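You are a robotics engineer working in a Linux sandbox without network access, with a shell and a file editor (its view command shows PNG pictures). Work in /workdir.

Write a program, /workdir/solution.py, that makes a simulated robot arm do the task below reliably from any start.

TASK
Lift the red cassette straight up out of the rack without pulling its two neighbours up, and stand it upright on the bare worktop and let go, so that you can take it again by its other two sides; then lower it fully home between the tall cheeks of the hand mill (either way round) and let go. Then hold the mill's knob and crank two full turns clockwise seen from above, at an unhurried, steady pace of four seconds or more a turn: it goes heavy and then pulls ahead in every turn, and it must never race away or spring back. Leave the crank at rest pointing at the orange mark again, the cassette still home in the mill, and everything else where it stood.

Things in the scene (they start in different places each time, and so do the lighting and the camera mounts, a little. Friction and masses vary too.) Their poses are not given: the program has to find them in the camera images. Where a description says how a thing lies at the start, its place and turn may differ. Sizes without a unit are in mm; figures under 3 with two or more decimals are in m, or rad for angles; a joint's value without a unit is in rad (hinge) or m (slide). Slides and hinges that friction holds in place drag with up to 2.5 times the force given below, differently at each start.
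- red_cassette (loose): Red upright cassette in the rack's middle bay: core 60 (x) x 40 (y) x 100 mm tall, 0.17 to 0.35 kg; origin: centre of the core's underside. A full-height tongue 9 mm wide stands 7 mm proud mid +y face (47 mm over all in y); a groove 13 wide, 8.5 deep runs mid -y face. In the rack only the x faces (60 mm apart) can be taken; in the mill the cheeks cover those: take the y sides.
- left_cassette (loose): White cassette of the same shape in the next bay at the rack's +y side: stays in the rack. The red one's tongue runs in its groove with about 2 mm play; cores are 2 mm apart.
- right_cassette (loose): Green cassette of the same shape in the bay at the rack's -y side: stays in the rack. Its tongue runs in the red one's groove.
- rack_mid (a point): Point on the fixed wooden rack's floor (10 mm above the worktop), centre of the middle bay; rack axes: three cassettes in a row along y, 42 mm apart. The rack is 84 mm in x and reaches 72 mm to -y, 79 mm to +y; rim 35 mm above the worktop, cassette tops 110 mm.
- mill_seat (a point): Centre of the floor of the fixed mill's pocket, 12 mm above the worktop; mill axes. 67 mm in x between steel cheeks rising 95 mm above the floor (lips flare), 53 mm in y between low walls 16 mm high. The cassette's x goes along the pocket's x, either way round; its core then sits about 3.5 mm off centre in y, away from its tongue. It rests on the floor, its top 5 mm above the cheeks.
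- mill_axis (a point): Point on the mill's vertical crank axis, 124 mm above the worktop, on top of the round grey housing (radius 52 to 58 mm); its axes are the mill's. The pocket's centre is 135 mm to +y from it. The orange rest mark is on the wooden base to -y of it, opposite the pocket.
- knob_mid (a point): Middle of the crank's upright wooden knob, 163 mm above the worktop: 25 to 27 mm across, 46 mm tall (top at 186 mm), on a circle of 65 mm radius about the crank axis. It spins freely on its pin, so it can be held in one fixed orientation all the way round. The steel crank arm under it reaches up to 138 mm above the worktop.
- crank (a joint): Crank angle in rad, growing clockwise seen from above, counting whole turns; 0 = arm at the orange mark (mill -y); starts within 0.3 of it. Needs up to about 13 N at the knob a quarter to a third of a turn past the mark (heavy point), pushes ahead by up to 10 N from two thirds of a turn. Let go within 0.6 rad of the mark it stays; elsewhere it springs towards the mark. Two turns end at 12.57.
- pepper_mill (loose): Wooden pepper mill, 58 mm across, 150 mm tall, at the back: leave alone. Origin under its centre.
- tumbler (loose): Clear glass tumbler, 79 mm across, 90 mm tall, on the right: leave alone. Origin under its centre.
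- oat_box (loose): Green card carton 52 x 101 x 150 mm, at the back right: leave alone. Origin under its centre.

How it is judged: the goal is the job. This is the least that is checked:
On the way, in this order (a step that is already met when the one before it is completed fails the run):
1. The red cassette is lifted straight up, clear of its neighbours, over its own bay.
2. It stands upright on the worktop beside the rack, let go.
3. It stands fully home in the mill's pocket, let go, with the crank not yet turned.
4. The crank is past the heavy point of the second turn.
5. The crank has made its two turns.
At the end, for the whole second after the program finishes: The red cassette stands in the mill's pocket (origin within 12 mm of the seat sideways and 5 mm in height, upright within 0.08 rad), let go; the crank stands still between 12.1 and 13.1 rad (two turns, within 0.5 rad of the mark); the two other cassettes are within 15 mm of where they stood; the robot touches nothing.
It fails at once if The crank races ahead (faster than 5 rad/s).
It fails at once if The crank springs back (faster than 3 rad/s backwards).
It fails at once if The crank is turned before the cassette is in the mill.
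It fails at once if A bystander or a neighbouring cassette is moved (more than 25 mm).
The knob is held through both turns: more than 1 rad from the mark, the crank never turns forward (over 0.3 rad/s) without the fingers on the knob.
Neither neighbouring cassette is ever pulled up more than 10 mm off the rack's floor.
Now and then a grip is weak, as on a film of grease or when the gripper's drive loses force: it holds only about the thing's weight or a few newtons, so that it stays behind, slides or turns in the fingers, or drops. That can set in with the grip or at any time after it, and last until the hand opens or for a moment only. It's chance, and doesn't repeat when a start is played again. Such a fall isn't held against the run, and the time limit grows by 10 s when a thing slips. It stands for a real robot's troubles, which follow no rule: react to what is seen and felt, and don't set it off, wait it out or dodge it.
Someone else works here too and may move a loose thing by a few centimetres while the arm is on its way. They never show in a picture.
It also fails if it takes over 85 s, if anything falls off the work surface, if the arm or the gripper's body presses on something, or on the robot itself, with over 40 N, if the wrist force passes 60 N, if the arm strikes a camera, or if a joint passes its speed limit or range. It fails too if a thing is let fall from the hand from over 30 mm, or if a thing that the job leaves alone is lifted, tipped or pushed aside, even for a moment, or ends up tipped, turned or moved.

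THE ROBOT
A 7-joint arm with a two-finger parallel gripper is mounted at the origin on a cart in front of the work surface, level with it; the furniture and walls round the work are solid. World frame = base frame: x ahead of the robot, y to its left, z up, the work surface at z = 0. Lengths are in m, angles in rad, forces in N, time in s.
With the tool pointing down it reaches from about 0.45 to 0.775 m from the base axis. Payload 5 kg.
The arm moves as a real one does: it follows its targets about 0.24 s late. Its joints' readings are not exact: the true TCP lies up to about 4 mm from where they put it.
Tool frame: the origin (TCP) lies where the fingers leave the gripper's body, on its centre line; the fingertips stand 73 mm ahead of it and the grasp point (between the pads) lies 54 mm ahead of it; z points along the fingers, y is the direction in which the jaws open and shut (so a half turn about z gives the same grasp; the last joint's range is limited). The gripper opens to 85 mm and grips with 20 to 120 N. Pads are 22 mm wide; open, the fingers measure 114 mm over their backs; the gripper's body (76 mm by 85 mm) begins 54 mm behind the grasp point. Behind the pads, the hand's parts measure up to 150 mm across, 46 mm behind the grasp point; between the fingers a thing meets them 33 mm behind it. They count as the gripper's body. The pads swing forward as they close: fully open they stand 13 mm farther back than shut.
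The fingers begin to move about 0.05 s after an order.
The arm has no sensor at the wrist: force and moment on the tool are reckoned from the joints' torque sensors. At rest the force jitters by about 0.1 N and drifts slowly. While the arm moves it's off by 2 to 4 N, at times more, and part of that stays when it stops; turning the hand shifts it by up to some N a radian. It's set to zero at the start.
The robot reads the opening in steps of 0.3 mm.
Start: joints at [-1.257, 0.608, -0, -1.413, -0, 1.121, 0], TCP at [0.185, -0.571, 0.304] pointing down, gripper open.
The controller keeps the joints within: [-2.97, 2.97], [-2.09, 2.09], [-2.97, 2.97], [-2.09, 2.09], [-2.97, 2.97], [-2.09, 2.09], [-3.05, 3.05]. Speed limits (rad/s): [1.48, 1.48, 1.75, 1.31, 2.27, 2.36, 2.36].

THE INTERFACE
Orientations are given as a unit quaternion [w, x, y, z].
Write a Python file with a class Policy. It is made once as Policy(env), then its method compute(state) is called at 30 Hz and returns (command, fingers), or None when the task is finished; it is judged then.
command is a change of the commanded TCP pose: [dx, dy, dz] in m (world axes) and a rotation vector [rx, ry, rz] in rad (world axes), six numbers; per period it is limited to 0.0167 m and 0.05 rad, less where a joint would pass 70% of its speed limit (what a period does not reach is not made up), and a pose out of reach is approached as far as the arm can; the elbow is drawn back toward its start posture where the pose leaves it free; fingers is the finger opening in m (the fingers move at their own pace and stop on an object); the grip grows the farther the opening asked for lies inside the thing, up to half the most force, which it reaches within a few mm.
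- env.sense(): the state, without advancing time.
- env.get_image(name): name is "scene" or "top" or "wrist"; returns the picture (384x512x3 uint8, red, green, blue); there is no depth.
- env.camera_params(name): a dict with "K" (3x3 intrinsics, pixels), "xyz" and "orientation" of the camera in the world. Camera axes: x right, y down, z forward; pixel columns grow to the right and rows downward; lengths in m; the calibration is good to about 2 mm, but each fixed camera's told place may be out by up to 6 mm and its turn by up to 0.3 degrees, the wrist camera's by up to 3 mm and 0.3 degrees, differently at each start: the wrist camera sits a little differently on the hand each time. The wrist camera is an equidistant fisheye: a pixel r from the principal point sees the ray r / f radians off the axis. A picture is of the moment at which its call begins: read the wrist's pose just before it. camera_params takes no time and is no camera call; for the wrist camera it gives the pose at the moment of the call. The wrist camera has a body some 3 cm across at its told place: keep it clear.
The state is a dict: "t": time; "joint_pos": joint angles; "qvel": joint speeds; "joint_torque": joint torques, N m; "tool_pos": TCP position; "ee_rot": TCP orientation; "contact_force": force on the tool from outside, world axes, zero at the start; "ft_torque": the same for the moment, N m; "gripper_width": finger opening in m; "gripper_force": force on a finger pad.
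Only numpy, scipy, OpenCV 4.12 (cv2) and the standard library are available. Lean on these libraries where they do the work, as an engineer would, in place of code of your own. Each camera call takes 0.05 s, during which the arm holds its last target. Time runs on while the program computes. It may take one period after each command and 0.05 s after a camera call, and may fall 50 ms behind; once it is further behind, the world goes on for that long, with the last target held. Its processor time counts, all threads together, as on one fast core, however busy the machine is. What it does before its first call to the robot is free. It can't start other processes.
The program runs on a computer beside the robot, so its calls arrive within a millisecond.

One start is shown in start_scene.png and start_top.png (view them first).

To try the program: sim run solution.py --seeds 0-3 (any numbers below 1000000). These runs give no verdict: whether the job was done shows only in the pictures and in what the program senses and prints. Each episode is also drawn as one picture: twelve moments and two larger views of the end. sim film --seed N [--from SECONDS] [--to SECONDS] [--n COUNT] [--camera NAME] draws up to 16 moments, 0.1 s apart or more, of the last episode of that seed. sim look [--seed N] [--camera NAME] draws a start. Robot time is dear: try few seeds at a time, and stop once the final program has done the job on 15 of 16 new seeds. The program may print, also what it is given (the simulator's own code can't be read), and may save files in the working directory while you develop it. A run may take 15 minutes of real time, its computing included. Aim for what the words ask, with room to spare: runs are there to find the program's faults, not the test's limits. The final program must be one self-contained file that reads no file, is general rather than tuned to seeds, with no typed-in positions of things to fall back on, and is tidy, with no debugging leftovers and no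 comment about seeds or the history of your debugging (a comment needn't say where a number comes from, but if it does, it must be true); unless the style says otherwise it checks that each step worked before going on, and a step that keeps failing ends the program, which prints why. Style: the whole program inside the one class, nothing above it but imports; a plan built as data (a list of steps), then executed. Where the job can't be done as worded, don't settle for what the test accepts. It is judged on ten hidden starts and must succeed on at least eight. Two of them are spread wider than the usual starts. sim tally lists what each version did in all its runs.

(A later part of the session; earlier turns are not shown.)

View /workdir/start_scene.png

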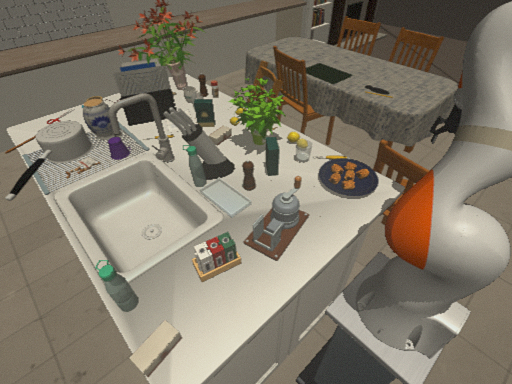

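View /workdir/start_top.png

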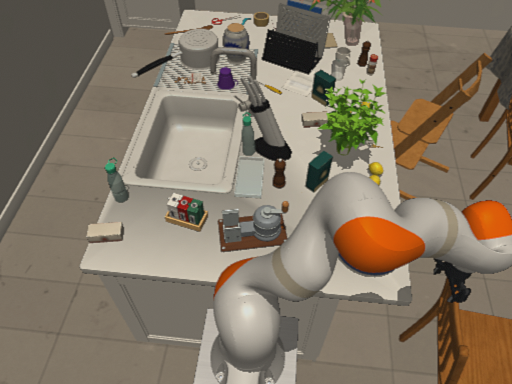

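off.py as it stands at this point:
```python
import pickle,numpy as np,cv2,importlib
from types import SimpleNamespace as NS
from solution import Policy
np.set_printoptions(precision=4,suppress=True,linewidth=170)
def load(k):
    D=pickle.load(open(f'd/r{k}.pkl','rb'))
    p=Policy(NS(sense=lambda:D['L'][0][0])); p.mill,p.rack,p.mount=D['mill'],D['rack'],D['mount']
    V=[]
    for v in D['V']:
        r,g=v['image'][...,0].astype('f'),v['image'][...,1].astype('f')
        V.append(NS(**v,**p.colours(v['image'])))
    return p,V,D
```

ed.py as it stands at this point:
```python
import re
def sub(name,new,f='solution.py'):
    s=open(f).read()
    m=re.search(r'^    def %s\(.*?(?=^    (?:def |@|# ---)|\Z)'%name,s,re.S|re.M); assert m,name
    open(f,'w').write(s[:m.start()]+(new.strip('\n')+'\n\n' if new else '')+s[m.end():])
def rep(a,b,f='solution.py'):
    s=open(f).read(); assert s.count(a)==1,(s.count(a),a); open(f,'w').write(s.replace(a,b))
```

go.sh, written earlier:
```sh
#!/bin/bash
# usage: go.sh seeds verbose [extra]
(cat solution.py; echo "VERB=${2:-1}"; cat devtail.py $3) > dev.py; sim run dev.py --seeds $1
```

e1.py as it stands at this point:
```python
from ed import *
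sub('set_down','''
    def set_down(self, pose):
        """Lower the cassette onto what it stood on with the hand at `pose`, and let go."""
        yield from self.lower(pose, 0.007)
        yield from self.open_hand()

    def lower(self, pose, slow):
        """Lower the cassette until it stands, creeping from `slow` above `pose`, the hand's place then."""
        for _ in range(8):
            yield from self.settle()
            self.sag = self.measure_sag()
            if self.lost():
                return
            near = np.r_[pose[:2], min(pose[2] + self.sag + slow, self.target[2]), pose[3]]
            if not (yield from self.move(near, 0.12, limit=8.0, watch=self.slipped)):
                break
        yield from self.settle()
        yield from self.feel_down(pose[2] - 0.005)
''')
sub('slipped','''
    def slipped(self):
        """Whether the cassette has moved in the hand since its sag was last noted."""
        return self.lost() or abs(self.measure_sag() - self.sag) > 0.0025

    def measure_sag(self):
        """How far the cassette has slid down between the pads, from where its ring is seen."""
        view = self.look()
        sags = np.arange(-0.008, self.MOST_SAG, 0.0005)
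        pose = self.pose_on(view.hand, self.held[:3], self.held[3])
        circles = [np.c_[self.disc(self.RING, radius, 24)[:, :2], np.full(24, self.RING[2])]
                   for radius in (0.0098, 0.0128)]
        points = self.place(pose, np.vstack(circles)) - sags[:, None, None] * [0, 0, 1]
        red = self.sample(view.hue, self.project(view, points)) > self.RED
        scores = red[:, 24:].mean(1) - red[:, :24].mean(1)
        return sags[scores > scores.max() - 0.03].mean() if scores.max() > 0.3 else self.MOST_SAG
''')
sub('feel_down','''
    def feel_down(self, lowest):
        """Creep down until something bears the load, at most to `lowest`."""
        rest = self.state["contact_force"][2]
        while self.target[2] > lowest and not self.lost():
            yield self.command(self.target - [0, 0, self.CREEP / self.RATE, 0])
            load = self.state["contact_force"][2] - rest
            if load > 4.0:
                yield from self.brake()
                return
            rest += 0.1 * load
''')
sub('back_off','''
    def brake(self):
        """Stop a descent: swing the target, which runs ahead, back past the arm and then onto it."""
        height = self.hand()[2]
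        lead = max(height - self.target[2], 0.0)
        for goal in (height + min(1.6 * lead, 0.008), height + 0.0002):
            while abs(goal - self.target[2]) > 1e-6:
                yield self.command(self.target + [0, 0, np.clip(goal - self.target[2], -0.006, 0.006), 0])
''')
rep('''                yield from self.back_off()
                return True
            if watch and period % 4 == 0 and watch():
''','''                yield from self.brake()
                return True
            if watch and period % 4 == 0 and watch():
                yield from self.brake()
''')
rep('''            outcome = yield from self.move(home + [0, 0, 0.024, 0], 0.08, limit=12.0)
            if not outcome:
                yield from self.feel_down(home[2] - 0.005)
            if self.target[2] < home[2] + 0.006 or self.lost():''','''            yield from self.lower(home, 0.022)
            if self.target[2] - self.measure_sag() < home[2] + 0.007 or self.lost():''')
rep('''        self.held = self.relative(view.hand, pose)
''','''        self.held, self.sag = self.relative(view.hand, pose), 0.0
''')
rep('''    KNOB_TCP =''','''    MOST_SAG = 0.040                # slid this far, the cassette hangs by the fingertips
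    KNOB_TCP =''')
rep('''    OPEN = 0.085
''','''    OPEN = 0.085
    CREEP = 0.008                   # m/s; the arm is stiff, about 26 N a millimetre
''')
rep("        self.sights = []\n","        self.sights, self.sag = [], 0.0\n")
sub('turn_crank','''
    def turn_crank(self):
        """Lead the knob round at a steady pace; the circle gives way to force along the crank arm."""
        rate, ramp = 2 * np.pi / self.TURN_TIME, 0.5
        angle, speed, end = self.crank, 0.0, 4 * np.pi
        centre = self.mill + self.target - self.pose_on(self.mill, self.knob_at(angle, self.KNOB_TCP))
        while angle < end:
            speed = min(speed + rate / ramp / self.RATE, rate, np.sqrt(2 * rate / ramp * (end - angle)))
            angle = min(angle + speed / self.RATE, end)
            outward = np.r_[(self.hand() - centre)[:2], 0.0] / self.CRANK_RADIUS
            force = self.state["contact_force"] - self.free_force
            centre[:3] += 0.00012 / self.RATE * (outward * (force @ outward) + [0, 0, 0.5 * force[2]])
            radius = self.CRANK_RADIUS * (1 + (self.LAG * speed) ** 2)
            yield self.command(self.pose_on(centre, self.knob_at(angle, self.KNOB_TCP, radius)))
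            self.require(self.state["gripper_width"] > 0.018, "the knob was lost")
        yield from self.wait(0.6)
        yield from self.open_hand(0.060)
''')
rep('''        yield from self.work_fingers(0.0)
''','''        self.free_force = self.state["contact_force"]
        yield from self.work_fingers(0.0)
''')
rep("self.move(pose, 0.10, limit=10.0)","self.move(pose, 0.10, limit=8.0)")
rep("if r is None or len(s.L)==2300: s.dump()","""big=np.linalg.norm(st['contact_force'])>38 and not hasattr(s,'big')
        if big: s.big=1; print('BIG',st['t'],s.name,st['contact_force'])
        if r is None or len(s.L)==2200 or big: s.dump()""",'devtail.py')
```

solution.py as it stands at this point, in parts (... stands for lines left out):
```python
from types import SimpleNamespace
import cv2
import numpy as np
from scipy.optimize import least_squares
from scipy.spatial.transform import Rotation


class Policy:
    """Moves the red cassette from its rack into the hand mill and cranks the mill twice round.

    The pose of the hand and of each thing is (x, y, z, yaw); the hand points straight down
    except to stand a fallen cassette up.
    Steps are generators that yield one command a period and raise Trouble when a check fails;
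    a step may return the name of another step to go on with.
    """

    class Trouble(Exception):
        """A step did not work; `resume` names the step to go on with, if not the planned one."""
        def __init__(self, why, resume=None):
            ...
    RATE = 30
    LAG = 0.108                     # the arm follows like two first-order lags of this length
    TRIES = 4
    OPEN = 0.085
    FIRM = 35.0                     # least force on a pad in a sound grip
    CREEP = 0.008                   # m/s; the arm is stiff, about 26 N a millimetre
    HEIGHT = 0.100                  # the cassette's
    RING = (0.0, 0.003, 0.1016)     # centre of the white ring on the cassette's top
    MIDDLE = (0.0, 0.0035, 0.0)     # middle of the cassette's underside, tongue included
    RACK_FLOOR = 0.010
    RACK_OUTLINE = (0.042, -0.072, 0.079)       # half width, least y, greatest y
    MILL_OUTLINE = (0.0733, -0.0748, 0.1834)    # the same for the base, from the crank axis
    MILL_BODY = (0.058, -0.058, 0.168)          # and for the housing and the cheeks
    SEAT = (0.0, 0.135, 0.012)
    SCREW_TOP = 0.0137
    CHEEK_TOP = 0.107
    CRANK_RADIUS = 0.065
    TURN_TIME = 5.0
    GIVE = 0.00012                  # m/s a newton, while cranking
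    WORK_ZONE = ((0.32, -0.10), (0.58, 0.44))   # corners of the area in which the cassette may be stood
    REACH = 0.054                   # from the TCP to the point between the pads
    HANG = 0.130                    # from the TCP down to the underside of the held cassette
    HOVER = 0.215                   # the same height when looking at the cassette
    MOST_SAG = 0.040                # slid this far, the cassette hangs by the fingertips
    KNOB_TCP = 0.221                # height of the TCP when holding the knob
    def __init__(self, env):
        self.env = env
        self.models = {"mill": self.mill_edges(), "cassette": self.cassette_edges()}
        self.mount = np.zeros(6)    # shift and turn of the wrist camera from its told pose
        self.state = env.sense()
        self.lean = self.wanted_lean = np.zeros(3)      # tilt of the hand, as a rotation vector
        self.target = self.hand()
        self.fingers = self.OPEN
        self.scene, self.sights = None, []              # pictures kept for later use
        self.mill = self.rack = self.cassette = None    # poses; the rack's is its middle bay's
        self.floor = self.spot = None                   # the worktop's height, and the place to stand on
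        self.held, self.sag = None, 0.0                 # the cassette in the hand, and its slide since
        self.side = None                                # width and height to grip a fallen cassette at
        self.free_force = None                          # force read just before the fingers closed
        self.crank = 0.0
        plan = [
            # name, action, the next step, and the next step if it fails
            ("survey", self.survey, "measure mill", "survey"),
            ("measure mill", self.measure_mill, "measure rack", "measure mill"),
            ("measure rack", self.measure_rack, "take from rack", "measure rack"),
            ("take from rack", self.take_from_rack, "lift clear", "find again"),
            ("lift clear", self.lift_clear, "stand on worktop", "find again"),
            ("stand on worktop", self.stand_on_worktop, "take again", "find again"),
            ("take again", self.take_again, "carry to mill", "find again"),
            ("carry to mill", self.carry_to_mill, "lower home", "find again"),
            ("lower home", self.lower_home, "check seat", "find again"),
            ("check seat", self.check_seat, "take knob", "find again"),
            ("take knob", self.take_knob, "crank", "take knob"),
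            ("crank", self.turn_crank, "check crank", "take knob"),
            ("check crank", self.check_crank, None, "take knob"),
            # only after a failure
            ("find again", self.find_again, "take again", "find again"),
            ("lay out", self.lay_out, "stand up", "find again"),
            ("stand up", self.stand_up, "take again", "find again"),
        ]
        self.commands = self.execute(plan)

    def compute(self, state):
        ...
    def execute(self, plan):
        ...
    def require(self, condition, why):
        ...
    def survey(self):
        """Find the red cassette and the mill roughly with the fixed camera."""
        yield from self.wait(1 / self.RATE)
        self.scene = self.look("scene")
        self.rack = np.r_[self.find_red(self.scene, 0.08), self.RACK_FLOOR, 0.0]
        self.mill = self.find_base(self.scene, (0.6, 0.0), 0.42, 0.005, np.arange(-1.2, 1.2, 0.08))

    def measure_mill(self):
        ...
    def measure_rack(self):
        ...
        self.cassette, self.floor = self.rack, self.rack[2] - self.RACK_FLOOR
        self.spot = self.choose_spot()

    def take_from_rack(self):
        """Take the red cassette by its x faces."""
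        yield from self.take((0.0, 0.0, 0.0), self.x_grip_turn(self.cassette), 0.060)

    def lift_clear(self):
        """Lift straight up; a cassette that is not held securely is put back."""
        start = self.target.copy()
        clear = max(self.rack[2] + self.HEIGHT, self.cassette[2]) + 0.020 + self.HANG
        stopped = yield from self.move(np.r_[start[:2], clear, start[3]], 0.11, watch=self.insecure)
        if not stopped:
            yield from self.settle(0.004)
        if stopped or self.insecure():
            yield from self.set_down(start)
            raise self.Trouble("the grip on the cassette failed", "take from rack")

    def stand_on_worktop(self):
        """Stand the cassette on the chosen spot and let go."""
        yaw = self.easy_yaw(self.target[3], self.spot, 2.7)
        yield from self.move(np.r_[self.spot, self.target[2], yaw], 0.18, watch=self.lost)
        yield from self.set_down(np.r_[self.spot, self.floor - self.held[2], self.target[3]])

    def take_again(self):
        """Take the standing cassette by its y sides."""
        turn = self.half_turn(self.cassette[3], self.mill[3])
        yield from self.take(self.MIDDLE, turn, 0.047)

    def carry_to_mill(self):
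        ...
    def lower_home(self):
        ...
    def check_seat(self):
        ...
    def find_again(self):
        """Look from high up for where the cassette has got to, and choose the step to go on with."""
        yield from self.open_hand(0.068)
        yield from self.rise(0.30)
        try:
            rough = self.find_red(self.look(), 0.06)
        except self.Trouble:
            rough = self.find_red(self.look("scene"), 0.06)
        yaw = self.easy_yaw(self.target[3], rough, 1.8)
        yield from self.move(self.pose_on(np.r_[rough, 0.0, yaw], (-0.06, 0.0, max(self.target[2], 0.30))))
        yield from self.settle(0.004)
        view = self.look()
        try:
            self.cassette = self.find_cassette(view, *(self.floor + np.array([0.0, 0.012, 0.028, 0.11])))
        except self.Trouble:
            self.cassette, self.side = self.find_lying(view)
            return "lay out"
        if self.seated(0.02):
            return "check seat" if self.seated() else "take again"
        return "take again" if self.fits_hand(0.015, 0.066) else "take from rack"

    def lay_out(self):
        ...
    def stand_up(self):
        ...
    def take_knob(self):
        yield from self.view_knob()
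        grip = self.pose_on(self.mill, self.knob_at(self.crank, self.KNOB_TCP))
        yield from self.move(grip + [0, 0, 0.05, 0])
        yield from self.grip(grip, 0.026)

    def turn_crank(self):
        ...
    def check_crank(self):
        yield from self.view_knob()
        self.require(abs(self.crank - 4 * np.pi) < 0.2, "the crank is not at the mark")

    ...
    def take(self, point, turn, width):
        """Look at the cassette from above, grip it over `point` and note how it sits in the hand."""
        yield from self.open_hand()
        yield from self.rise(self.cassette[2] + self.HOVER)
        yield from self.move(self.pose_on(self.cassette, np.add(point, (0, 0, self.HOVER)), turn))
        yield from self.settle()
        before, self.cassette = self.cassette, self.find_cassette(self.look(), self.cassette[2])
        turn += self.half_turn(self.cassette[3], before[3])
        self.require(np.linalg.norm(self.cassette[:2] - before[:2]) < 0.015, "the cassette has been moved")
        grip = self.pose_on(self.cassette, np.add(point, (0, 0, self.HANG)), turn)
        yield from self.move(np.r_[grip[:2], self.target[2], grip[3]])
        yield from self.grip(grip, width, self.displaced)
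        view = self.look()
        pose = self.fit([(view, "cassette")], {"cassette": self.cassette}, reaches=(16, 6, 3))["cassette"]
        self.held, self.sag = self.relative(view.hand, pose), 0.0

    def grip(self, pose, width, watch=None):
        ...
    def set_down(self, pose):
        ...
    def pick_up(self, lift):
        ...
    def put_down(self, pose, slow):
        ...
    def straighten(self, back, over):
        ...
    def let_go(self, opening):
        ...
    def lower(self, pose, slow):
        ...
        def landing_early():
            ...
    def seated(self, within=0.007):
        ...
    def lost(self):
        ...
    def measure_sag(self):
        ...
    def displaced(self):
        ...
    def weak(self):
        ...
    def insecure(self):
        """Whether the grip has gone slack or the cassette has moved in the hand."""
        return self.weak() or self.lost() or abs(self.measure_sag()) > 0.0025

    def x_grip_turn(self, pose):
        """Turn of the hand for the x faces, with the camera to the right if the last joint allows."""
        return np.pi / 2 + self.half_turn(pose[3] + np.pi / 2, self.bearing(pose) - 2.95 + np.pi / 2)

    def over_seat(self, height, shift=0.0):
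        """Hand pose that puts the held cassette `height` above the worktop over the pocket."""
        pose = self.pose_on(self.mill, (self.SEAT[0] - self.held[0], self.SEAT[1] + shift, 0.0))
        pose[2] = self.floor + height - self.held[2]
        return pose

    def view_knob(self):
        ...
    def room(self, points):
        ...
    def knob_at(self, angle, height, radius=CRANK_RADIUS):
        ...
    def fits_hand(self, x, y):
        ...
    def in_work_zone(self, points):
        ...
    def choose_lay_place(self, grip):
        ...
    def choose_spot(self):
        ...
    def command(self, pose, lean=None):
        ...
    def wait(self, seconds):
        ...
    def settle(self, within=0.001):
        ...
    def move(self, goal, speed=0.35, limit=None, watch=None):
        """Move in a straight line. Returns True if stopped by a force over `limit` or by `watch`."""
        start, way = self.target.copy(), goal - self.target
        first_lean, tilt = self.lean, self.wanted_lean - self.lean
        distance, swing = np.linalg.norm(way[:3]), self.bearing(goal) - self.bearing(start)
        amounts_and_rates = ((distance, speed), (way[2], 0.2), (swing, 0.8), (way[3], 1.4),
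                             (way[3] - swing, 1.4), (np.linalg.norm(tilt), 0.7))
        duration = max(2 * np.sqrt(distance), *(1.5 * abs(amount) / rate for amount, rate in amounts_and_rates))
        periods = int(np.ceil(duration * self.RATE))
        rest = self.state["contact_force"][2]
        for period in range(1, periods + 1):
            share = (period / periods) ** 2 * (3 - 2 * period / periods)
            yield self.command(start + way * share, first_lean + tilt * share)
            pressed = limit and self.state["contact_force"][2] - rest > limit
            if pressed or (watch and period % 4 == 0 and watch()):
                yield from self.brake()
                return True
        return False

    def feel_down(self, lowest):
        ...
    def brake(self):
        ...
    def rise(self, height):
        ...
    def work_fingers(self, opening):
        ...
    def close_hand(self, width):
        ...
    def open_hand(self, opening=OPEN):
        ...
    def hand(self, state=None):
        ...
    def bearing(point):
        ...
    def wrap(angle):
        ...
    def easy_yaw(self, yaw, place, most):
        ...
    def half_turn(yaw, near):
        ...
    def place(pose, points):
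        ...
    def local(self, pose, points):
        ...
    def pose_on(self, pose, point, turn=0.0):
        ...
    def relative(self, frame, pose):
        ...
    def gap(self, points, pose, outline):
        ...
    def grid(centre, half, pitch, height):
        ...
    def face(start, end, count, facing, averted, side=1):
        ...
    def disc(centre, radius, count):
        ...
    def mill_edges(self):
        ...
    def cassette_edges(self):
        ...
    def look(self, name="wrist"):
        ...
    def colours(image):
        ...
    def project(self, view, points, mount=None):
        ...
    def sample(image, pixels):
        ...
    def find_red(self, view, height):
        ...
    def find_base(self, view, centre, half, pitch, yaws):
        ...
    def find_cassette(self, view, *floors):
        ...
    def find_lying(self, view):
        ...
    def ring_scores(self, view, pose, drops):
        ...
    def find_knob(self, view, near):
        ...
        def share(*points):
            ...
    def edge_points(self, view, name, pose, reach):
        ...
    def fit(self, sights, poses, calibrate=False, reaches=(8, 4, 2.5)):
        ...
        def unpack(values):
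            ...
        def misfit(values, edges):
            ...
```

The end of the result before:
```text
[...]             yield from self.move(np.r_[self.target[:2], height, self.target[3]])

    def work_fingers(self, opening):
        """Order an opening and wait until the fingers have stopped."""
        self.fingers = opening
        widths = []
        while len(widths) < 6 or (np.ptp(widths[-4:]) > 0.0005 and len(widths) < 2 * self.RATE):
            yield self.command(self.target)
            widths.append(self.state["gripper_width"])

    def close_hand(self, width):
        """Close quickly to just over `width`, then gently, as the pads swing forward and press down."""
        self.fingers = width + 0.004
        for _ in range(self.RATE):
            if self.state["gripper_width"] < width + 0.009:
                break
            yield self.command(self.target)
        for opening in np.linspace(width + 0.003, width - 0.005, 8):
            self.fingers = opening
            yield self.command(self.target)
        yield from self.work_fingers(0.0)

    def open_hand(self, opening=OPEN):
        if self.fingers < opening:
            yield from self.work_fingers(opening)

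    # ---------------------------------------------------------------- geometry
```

```bash
cd /workdir; sim run solution.py --seeds 1000-1007
```

```text
seed 1000: ran (65.63 s)
  peaks (forces smoothed over 0.04 s; joint_speed as a share of its limit): {'wrist_N': 26.16, 'joint_speed': 0.5}
  printed:
    12.9 s: 'lift clear' failed: the grip on the cassette failed
    31.2 s: 'carry to mill' failed: the grip on the cassette failed
    Done after 64.3 s
seed 1001: ran (55.35 s)
  peaks (forces smoothed over 0.04 s; joint_speed as a share of its limit): {'wrist_N': 19.82, 'joint_speed': 0.51}
  printed:
    Done after 54.0 s
seed 1002: ran (57.2 s)
  peaks (forces smoothed over 0.04 s; joint_speed as a share of its limit): {'wrist_N': 20.52, 'joint_speed': 0.51}
  printed:
    Done after 55.9 s
seed 1003: ran (75.03 s)
  peaks (forces smoothed over 0.04 s; joint_speed as a share of its limit): {'wrist_N': 26.74, 'joint_speed': 0.5}
  printed:
    18.8 s: 'lift clear' failed: the grip on the cassette failed
    40.7 s: 'carry to mill' failed: the grip on the cassette failed
    Done after 73.7 s
seed 1004: ran (55.22 s)
  peaks (forces smoothed over 0.04 s; joint_speed as a share of its limit): {'wrist_N': 21.3, 'joint_speed': 0.51}
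  printed:
    Done after 53.9 s
seed 1005: stopped at 42.91 s: the force at the wrist passed 60 N (42.91 s)
  peaks (forces smoothed over 0.04 s; joint_speed as a share of its limit): {'wrist_N': 60.26, 'joint_speed': 0.51}
seed 1006: ran (57.43 s)
  peaks (forces smoothed over 0.04 s; joint_speed as a share of its limit): {'wrist_N': 24.38, 'joint_speed': 0.5}
  printed:
    Done after 56.1 s
seed 1007: ran (56.63 s)
  peaks (forces smoothed over 0.04 s; joint_speed as a share of its limit): {'wrist_N': 55.2, 'joint_speed': 0.51}
  printed:
    Done after 55.3 s
seed 1000 drawn, picture: /workdir/pics/film_42_1000.png
seed 1001 drawn, picture: /workdir/pics/film_42_1001.png
seed 1002 drawn, picture: /workdir/pics/film_42_1002.png
seed 1003 drawn, picture: /workdir/pics/film_42_1003.png
seed 1004 drawn, picture: /workdir/pics/film_42_1004.png
seed 1005 drawn, picture: /workdir/pics/film_42_1005.png
seed 1006 drawn, picture: /workdir/pics/film_42_1006.png
seed 1007 drawn, picture: /workdir/pics/film_42_1007.png
8 run
```

```bash
cd /workdir; sim film --seed 1005 --from 39.9 --to 42.9 --n 16 --camera wrist
```

View /workdir/pics/film_42_1005.png

```text
picture: /workdir/pics/part_4_1005.png
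```

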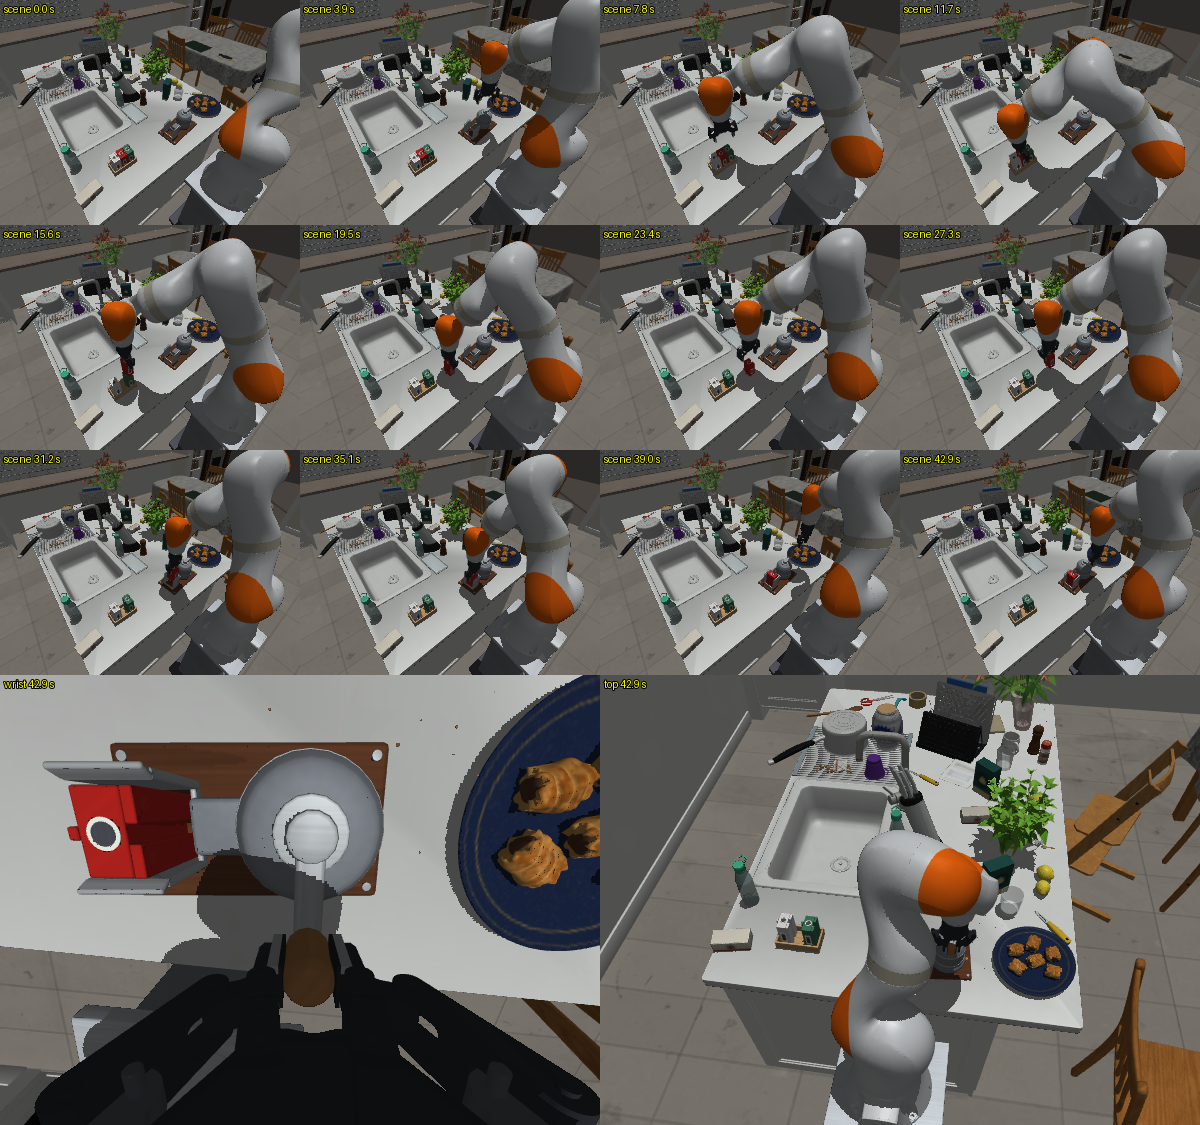

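```bash
cd /workdir; rm -f d/r*; ./go.sh 1007 1 | grep -v drawn; python3 -c "
from off import *
import glob
p,V,D=load(glob.glob('d/r*')[0][3:7])
for s,t,n,f in D['L']:
    if np.linalg.norm(s['contact_force'])>24: print(round(s['t'],2),n,s['contact_force'],np.hypot(*s['tool_pos'][:2]).round(4),s['joint_pos'][3].round(3))
" | head -40; sim look --seed 1005 --camera scene
```

```text
seed 1007: ran (56.68 s, 0.05 s of it while the program computed)
  peaks (forces smoothed over 0.04 s; joint_speed as a share of its limit): {'wrist_N': 55.2, 'joint_speed': 0.51}
  printed:
    0.0 survey (array([0.4438, 0.4215, 0.01  , 0.    ]), array([ 0.4321, -0.1327,  0.    , -0.24  ]))
    4.9 measure mill [ 0.4352 -0.1384 -0.0046 -0.2524]
    9.6 measure rack (array([ 0.443 ,  0.4202,  0.0073, -0.2232]), array([ 0.4341, -0.1378, -0.0015, -0.252 ]), array([-0.0005,  0.0027,  0.0007, -0.0009,  0.002 ,  0.0001]), array([0.433 , 0.2302]))
    12.8 take from rack (array([ 0.0002,  0.0001, -0.1298,  1.5661]), 0.059501)
    15.2 lift clear 
    20.5 stand on worktop 0.0011179875173403537
    26.2 take again (array([ 0.4333,  0.2306, -0.0023, -0.2149]), array([ 0.0004, -0.0034, -0.13  , -0.0054]), 0.046345)
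    30.7 carry to mill 
    36.0 lower home [-0.0004  0.     -0.0003  0.    ]
    37.2 check seat [ 0.0002 -0.      0.0002]
    41.9 take knob (np.float64(-0.18), 0.024817)
    BIG 43.55 crank [-47.7546 -12.6419   1.3397]
    log 7326
    53.8 crank 
    55.3 check crank 12.545
    Done after 55.3 s
    log 7326
1 run
35.63 lower home [-5.6169 -0.5634 34.6136] 0.4675 -1.929
35.67 lower home [-5.3462 -0.7823 29.2183] 0.4675 -1.929
43.35 crank [-20.2072 -17.1684  -1.8859] 0.402 -2.089
43.38 crank [-25.5358 -18.0798  -0.8508] 0.401 -2.09
43.42 crank [-30.3978 -17.9312   0.7348] 0.4 -2.092
43.45 crank [-35.339  -16.2683   0.3142] 0.3992 -2.093
43.48 crank [-38.658  -16.1359   0.5684] 0.3984 -2.094
43.52 crank [-44.4208 -15.2937   0.7166] 0.3977 -2.095
43.55 crank [-47.7546 -12.6419   1.3397] 0.3971 -2.096
43.58 crank [-50.9064 -11.6323   1.6938] 0.3966 -2.096
43.62 crank [-51.906  -10.4356   1.3776] 0.3961 -2.097
43.65 crank [-53.6504  -5.6301   0.0236] 0.3958 -2.097
43.68 crank [-53.0414  -4.4766  -0.4944] 0.3955 -2.097
43.72 crank [-55.2784  -2.1145  -0.2992] 0.3954 -2.097
43.75 crank [-53.9543   0.1171  -1.9432] 0.3954 -2.097
43.78 crank [-54.6064   2.4357  -1.9982] 0.3955 -2.097
43.82 crank [-51.7031   5.7284  -3.8744] 0.3957 -2.096
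43.85 crank [-50.6815   6.5364  -3.5236] 0.396 -2.095
43.88 crank [-48.601    8.7488  -4.7294] 0.3965 -2.094
43.92 crank [-47.66     9.3572  -6.0726] 0.3971 -2.092
43.95 crank [-45.9289  11.0344  -6.6729] 0.3978 -2.09
43.98 crank [-43.6164  12.3268  -8.7255] 0.3987 -2.088
44.02 crank [-43.0277  14.0028  -9.3274] 0.3997 -2.085
44.05 crank [-40.0979  14.1636 -11.1258] 0.4008 -2.083
44.08 crank [-38.0923  16.2427 -12.2905] 0.402 -2.079
44.12 crank [-36.3957  17.1742 -15.8498] 0.4034 -2.076
44.15 crank [-34.027   17.4167 -14.5915] 0.4049 -2.072
44.18 crank [-31.2393  18.0624 -15.8418] 0.4065 -2.068
44.22 crank [-29.5593  18.003  -16.8944] 0.4082 -2.063
44.25 crank [-27.4488  18.6096 -18.4718] 0.41 -2.059
44.28 crank [-25.7838  17.8144 -19.4009] 0.4119 -2.054
44.32 crank [-23.7244  17.3209 -20.1342] 0.4139 -2.048
44.35 crank [-21.8826  18.1797 -21.6964] 0.416 -2.043
44.38 crank [-19.8864  17.4203 -22.0567] 0.4182 -2.037
44.42 crank [-17.6249  15.5958 -24.6656] 0.4205 -2.031
44.45 crank [-15.0991  14.7071 -23.4013] 0.4229 -2.024
44.48 crank [-13.8259  13.637  -25.0365] 0.4253 -2.018
44.52 crank [-12.2975  12.6    -25.676 ] 0.4278 -2.011
44.55 crank [-10.5686  11.3465 -25.6817] 0.4303 -2.004
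44.58 crank [ -8.7882   8.1904 -26.5308] 0.4329 -1.997
picture: /workdir/pics/look_26.png
```

```bash
cd /workdir; cat > e10.py <<'E'
from ed import *
sub('lift_clear','''
    def lift_clear(self):
        """Lift straight up; a cassette that keeps slipping or has slid far is put back."""
        start = self.target.copy()
        clear = max(self.rack[2] + self.HEIGHT, self.cassette[2]) + 0.020 + self.HANG
        for _ in range(2):
            stopped = yield from self.move(np.r_[start[:2], clear + self.sag, start[3]], 0.11, watch=self.insecure)
            yield from self.settle(0.004)
            if not stopped and not self.insecure():
                return
            self.sag = self.measure_sag()
            if self.weak() or abs(self.sag) > 0.008:
                break
        yield from self.set_down(start)
        raise self.Trouble("the grip on the cassette failed", "take from rack")
''')
rep("abs(self.measure_sag()) > 0.0025","abs(self.measure_sag() - self.sag) > 0.0025")
rep("has moved in the hand.","has moved in the hand since its sag was noted.")
rep('''        turn = self.half_turn(self.cassette[3], self.mill[3])
        yield from self.take(self.MIDDLE, turn, 0.047)''','''        self.pitch = self.pitch_to_reach(self.place(self.mill, self.SEAT), 0.0, 0.18)
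        yield from self.take(self.MIDDLE, self.half_turn(self.cassette[3], self.mill[3]), 0.047)''')
rep('''        grip = self.pose_on(self.cassette, np.add(point, (0, 0, self.HANG)), turn)''','''        grip = self.pitched(self.pose_on(self.cassette, np.add(point, (0, 0, self.HANG)), turn))''')
rep('''        yield from self.rise(0.30)
''','''        yield from self.rise(0.30)
        self.pitch = 0.0
''')
rep('''        yield from self.view_knob()
        grip = self.pose_on(self.mill, self.knob_at(self.crank, self.KNOB_TCP))''','''        self.pitch = self.pitch_to_reach(self.mill, self.CRANK_RADIUS, 0.35)
        yield from self.view_knob()
        grip = self.pitched(self.pose_on(self.mill, self.knob_at(self.crank, self.KNOB_TCP)))''')
rep('''    def over_seat(''','''    def pitch_to_reach(self, place, radius, most):
        """Pitch about the jaws' axis that keeps the elbow off its limits within `radius` of a place on the mill."""
        distance = np.linalg.norm(place[:2])
        shift = np.clip(0.0, self.WRIST_RANGE[0] - distance + radius, self.WRIST_RANGE[1] - distance - radius)
        return np.clip(shift / (self.WRIST * max(np.cos(self.mill[3] - self.bearing(place)), 0.5)), -most, most)

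    def pitched(self, pose):
        """Pose of the pitched hand whose pads are where an upright hand's are at `pose`."""
        return self.pose_on(pose, self.REACH * np.array([np.sin(self.pitch), 0.0, np.cos(self.pitch) - 1]))

    def over_seat(''')
rep('''        first_lean, tilt = self.lean, self.wanted_lean - self.lean
''','''        first_lean = self.lean
        tilt = self.wanted_lean + self.pitch * np.array([-np.sin(goal[3]), np.cos(goal[3]), 0.0]) - first_lean
''')
rep("        self.target = self.hand()\n","        self.pitch = 0.0                                # wanted tilt that turns with the hand\n        self.target = self.hand()\n")
rep("    HANG = ","    WRIST = 0.281                   # from that point back to the wrist\n    WRIST_RANGE = (0.435, 0.77)     # the wrist's comfortable distances from the base axis\n    HANG = ")
rep("the hand points straight down\n    except to stand a fallen cassette up.","the hand points down, and its tilt,\n    needed at the ends of the arm's reach and to stand a fallen cassette up, is kept apart.")
rep("    np.arange(-1.2","    np.arange(-1.2") if 0 else None
E
python3 e10.py; rm -f d/r*; ./go.sh 1005 1 | grep -v drawn; ./go.sh 1007 0 | grep -v drawn
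cat > x4.py <<'E'
P2=Policy
class Policy(P2):
    def pitch_to_reach(s,p,r,most): return most
E
./go.sh 1001 1 x4.py
```

```text
seed 1005: ran (55.17 s)
  peaks (forces smoothed over 0.04 s; joint_speed as a share of its limit): {'wrist_N': 25.61, 'joint_speed': 0.51}
  printed:
    0.0 survey (array([0.4532, 0.362 , 0.01  , 0.    ]), array([ 0.4387, -0.1286,  0.    ,  0.16  ]))
    4.9 measure mill [ 0.4307 -0.1332 -0.0021  0.1024]
    9.2 measure rack (array([ 0.444 ,  0.368 ,  0.0101, -0.0114]), array([ 0.4313, -0.1315,  0.0003,  0.1037]), array([-0.0024,  0.0029,  0.0011, -0.0023,  0.0033, -0.0003]), array([0.434, 0.178]))
    12.5 take from rack (array([-0.0002,  0.0002, -0.1304,  1.5651]), 0.059501)
    14.8 lift clear 
    20.3 stand on worktop 0.000660636017162786
    26.0 take again (array([ 0.4341,  0.1785, -0.0001, -0.006 ]), array([-0.0029, -0.0032, -0.1299,  0.0001]), 0.046345)
    29.8 carry to mill 
    35.3 lower home [0.0029 0.     0.     0.    ]
    36.5 check seat [-0.0001 -0.0002  0.0004]
    41.2 take knob (np.float64(0.002), 0.024518)
    52.2 crank 
    53.8 check crank 12.521
    Done after 53.8 s
    log 5461
1 run
seed 1007: ran (56.07 s)
  peaks (forces smoothed over 0.04 s; joint_speed as a share of its limit): {'wrist_N': 28.9, 'joint_speed': 0.51}
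  printed:
    37.2 check seat [ 0.0002 -0.      0.0002]
    54.7 check crank 12.522
    Done after 54.7 s
    log 7326
1 run
seed 1001: ran (55.57 s)
  peaks (forces smoothed over 0.04 s; joint_speed as a share of its limit): {'wrist_N': 20.64, 'joint_speed': 0.51}
  printed:
    0.0 survey (array([0.4289, 0.3244, 0.01  , 0.    ]), array([ 0.4671, -0.0615,  0.    ,  0.32  ]))
    5.2 measure mill [ 0.4657 -0.0726 -0.0005  0.2801]
    9.4 measure rack (array([ 0.4299,  0.3206,  0.0078, -0.2882]), array([ 0.4684, -0.0719, -0.0015,  0.2818]), array([-0.0029, -0.0002, -0.0003,  0.002 , -0.0008,  0.0005]), array([0.5599, 0.2056]))
    12.6 take from rack (array([ 0.0006,  0.0001, -0.1297,  1.5651]), 0.059501)
    15.0 lift clear 
    20.2 stand on worktop 0.0005278105497152335
    26.1 take again (array([ 0.5596,  0.2061, -0.0032, -0.2849]), array([-0.0087, -0.0034, -0.1283, -0.0038]), 0.046046000000000004)
    30.1 carry to mill 
    35.5 lower home [ 0.0087  0.     -0.0018  0.    ]
    36.7 check seat [ 0.     -0.0001  0.0003]
    41.5 take knob (np.float64(-0.063), 0.024817)
    52.6 crank 
    54.2 check crank 12.548
    Done after 54.2 s
    log 5174
seed 1001 drawn, picture: /workdir/pics/film_46_1001.png
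1 run
```

```bash
cd /workdir; sim run solution.py --seeds 2000-2007 | grep -v drawn;  sim run solution.py --seeds 2008-2015 | grep -v drawn; python3 -c "
import cv2,glob,numpy as np
o=[]
for s in range(2000,2016):
    f=cv2.imread(glob.glob(f'pics/film_*_{s}.png')[0])
    a=np.vstack([cv2.resize(f[675:1000,:600],(480,260)),np.hstack([cv2.resize(f[y+70:y+200,x+80:x+240],(240,195)) for x,y in((0,0),(900,450))])]);cv2.putText(a,str(s),(400,20),0,.7,(0,0,255),2);o.append(a)
cv2.imwrite('m.png',np.vstack([np.hstack(o[i:i+4]) for i in range(0,16,4)]))"
```

View /workdir/m.png

```text
seed 2000: ran (55.6 s)
  peaks (forces smoothed over 0.04 s; joint_speed as a share of its limit): {'wrist_N': 22.47, 'joint_speed': 0.51}
  printed:
    7.2 s: 'measure rack' failed: the cassette is not seen standing upright
    Done after 54.2 s
seed 2001: ran (55.63 s)
  peaks (forces smoothed over 0.04 s; joint_speed as a share of its limit): {'wrist_N': 17.45, 'joint_speed': 0.5}
  printed:
    Done after 54.3 s
seed 2002: ran (62.87 s)
  peaks (forces smoothed over 0.04 s; joint_speed as a share of its limit): {'wrist_N': 34.44, 'joint_speed': 0.51}
  printed:
    27.3 s: 'carry to mill' failed: the grip on the cassette failed
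    Done after 61.5 s
seed 2003: ran (56.55 s)
  peaks (forces smoothed over 0.04 s; joint_speed as a share of its limit): {'wrist_N': 32.7, 'joint_speed': 0.51}
  printed:
    Done after 55.2 s
seed 2004: ran (54.9 s)
  peaks (forces smoothed over 0.04 s; joint_speed as a share of its limit): {'wrist_N': 33.29, 'joint_speed': 0.5}
  printed:
    Done after 53.5 s
seed 2005: ran (54.85 s)
  peaks (forces smoothed over 0.04 s; joint_speed as a share of its limit): {'wrist_N': 28.07, 'joint_speed': 0.51}
  printed:
    Done after 53.5 s
seed 2006: ran (55.22 s)
  peaks (forces smoothed over 0.04 s; joint_speed as a share of its limit): {'wrist_N': 19.93, 'joint_speed': 0.51}
  printed:
    Done after 53.9 s
seed 2007: ran (55.33 s)
  peaks (forces smoothed over 0.04 s; joint_speed as a share of its limit): {'wrist_N': 20.25, 'joint_speed': 0.51}
  printed:
    Done after 54.0 s
8 run
seed 2008: ran (60.33 s)
  peaks (forces smoothed over 0.04 s; joint_speed as a share of its limit): {'wrist_N': 13.97, 'joint_speed': 0.5}
  printed:
    26.7 s: 'carry to mill' failed: the grip on the cassette failed
    Done after 59.0 s
seed 2009: ran (55.47 s)
  peaks (forces smoothed over 0.04 s; joint_speed as a share of its limit): {'wrist_N': 22.13, 'joint_speed': 0.51}
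  printed:
    Done after 54.1 s
seed 2010: ran (55.8 s)
  peaks (forces smoothed over 0.04 s; joint_speed as a share of its limit): {'wrist_N': 29.42, 'joint_speed': 0.5}
  printed:
    Done after 54.5 s
seed 2011: ran (54.02 s)
  peaks (forces smoothed over 0.04 s; joint_speed as a share of its limit): {'wrist_N': 25.54, 'joint_speed': 0.5}
  printed:
    Done after 52.7 s
seed 2012: ran (55.85 s)
  peaks (forces smoothed over 0.04 s; joint_speed as a share of its limit): {'wrist_N': 22.97, 'joint_speed': 0.5}
  printed:
    Done after 54.5 s
seed 2013: ran (55.12 s)
  peaks (forces smoothed over 0.04 s; joint_speed as a share of its limit): {'wrist_N': 29.78, 'joint_speed': 0.5}
  printed:
    Done after 53.8 s
seed 2014: ran (55.62 s)
  peaks (forces smoothed over 0.04 s; joint_speed as a share of its limit): {'wrist_N': 17.85, 'joint_speed': 0.51}
  printed:
    Done after 54.3 s
seed 2015: ran (54.12 s)
  peaks (forces smoothed over 0.04 s; joint_speed as a share of its limit): {'wrist_N': 23.4, 'joint_speed': 0.55}
  printed:
    Done after 52.8 s
8 run
```

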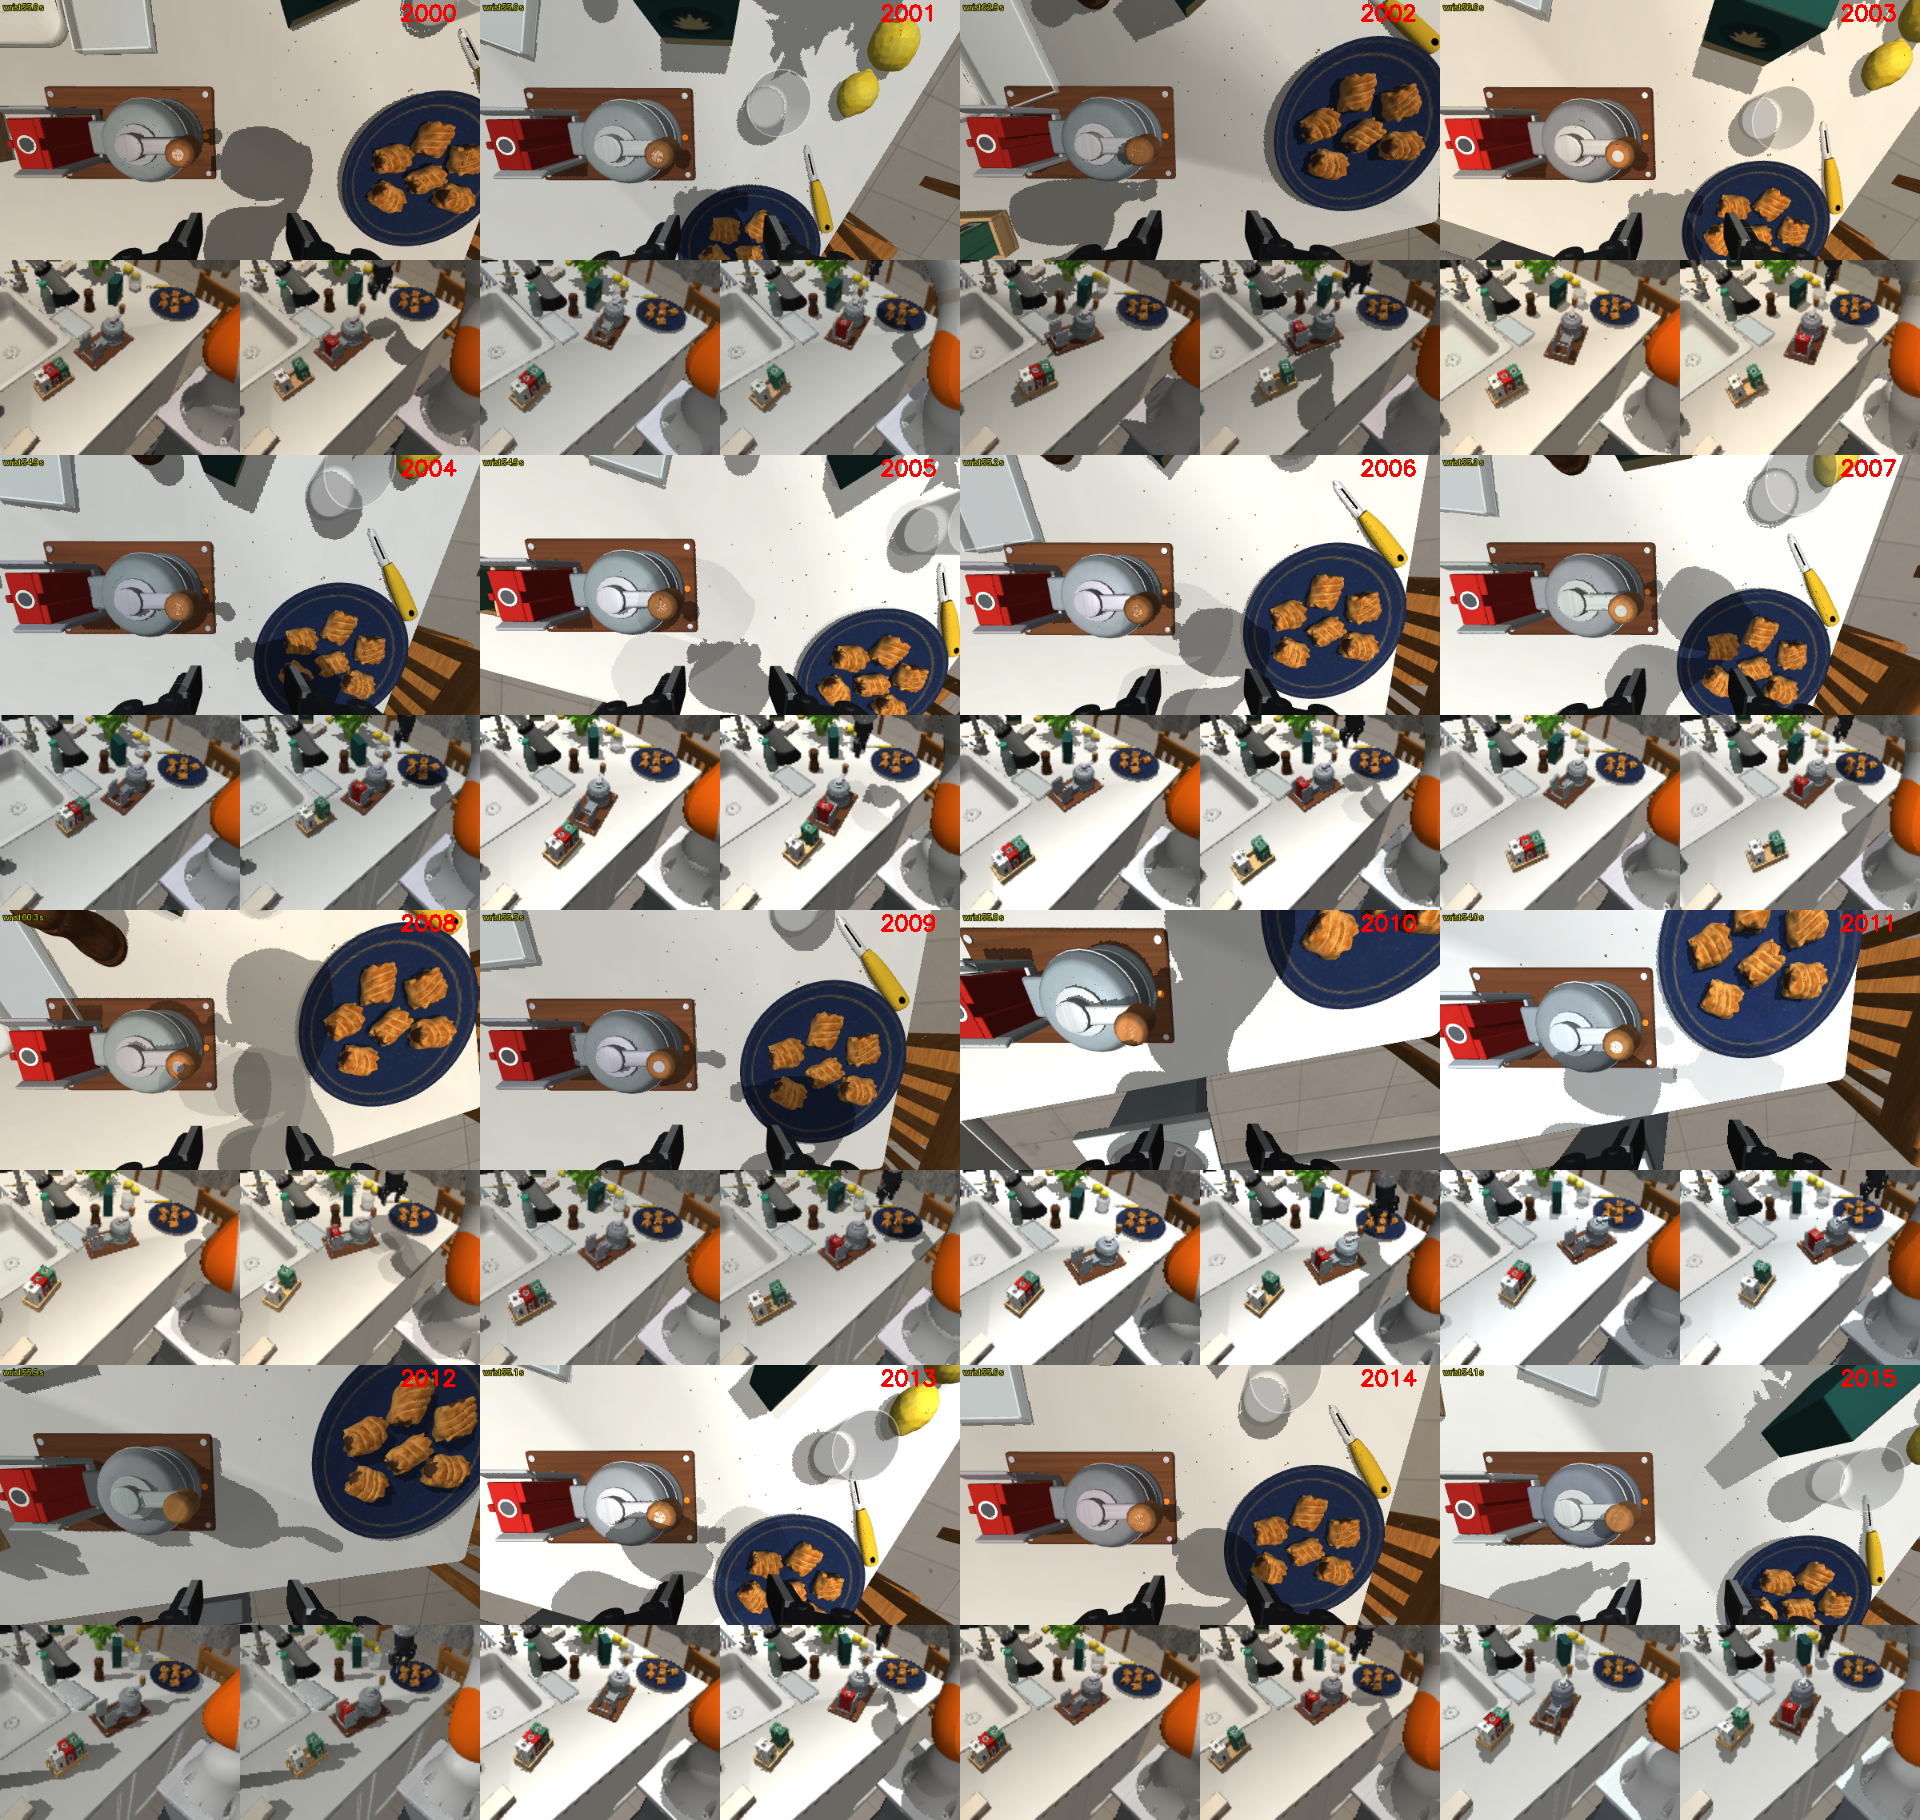

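```bash
cd /workdir; sim tally; ls -l solution.py; python3 -m py_compile solution.py && echo compiles; grep -nE "seed|open\(|pickle|print\(" solution.py; grep -nE "^[a-zA-Z]" solution.py; wc -l solution.py; for n in $(grep -oP "def \K\w+" solution.py); do [ $(grep -cw $n solution.py) -lt 2 ] && echo "only defined: $n"; done; rm -rf d __pycache__ dev.py x?.py e?.py e10.py a.txt b.txt m*.png v1.py
```

```text
versions 1-12: 28 runs
version 13, dev.py: 1 runs, on seeds 20; peak wrist force 27 N, highest fall 101 mm, largest shift of a thing to be left alone 1 mm
version 14, dev.py: 1 runs, on seeds 23; peak wrist force 28 N, highest fall 0 mm, largest shift of a thing to be left alone 0 mm
version 15, dev.py: 1 runs, on seeds 22; peak wrist force 34 N, highest fall 84 mm, largest shift of a thing to be left alone 1 mm
version 16, dev.py: 1 runs, on seeds 21; peak wrist force 16 N, highest fall 47 mm, largest shift of a thing to be left alone 1 mm
version 17, dev.py: 1 runs, on seeds 24; peak wrist force 29 N, highest fall 47 mm, largest shift of a thing to be left alone 0 mm
version 18, dev.py: 1 runs, on seeds 22; peak wrist force 31 N, highest fall 84 mm, largest shift of a thing to be left alone 1 mm
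version 19, solution.py: 8 runs, on seeds 1000-1007; peak wrist force 60 N, highest fall 0 mm, largest shift of a thing to be left alone 1 mm
version 20, dev.py: 1 runs, on seeds 1007; peak wrist force 55 N, highest fall 0 mm, largest shift of a thing to be left alone 1 mm
version 21, dev.py: 1 runs, on seeds 1005; peak wrist force 26 N, highest fall 0 mm, largest shift of a thing to be left alone 1 mm
version 22, dev.py: 1 runs, on seeds 1007; peak wrist force 29 N, highest fall 0 mm, largest shift of a thing to be left alone 1 mm
version 23, dev.py: 1 runs, on seeds 1001; peak wrist force 21 N, highest fall 0 mm, largest shift of a thing to be left alone 0 mm
version 24, solution.py as it stands: 16 runs, on seeds 2000-2015; peak wrist force 34 N, highest fall 0 mm, largest shift of a thing to be left alone 1 mm
-rw-r--r-- 1 agent agent 47936 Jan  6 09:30 solution.py
compiles
107:                print(f"{self.state['t']:.1f} s: '{name}' failed: {trouble}")
109:                    print(f"Giving up: '{name}' has failed {self.TRIES} times")
112:        print(f"Done after {self.state['t']:.1f} s")
1:from types import SimpleNamespace
3:import cv2
4:import numpy as np
5:from scipy.optimize import least_squares
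6:from scipy.spatial.transform import Rotation
9:class Policy:
874 solution.py
only defined: compute
```

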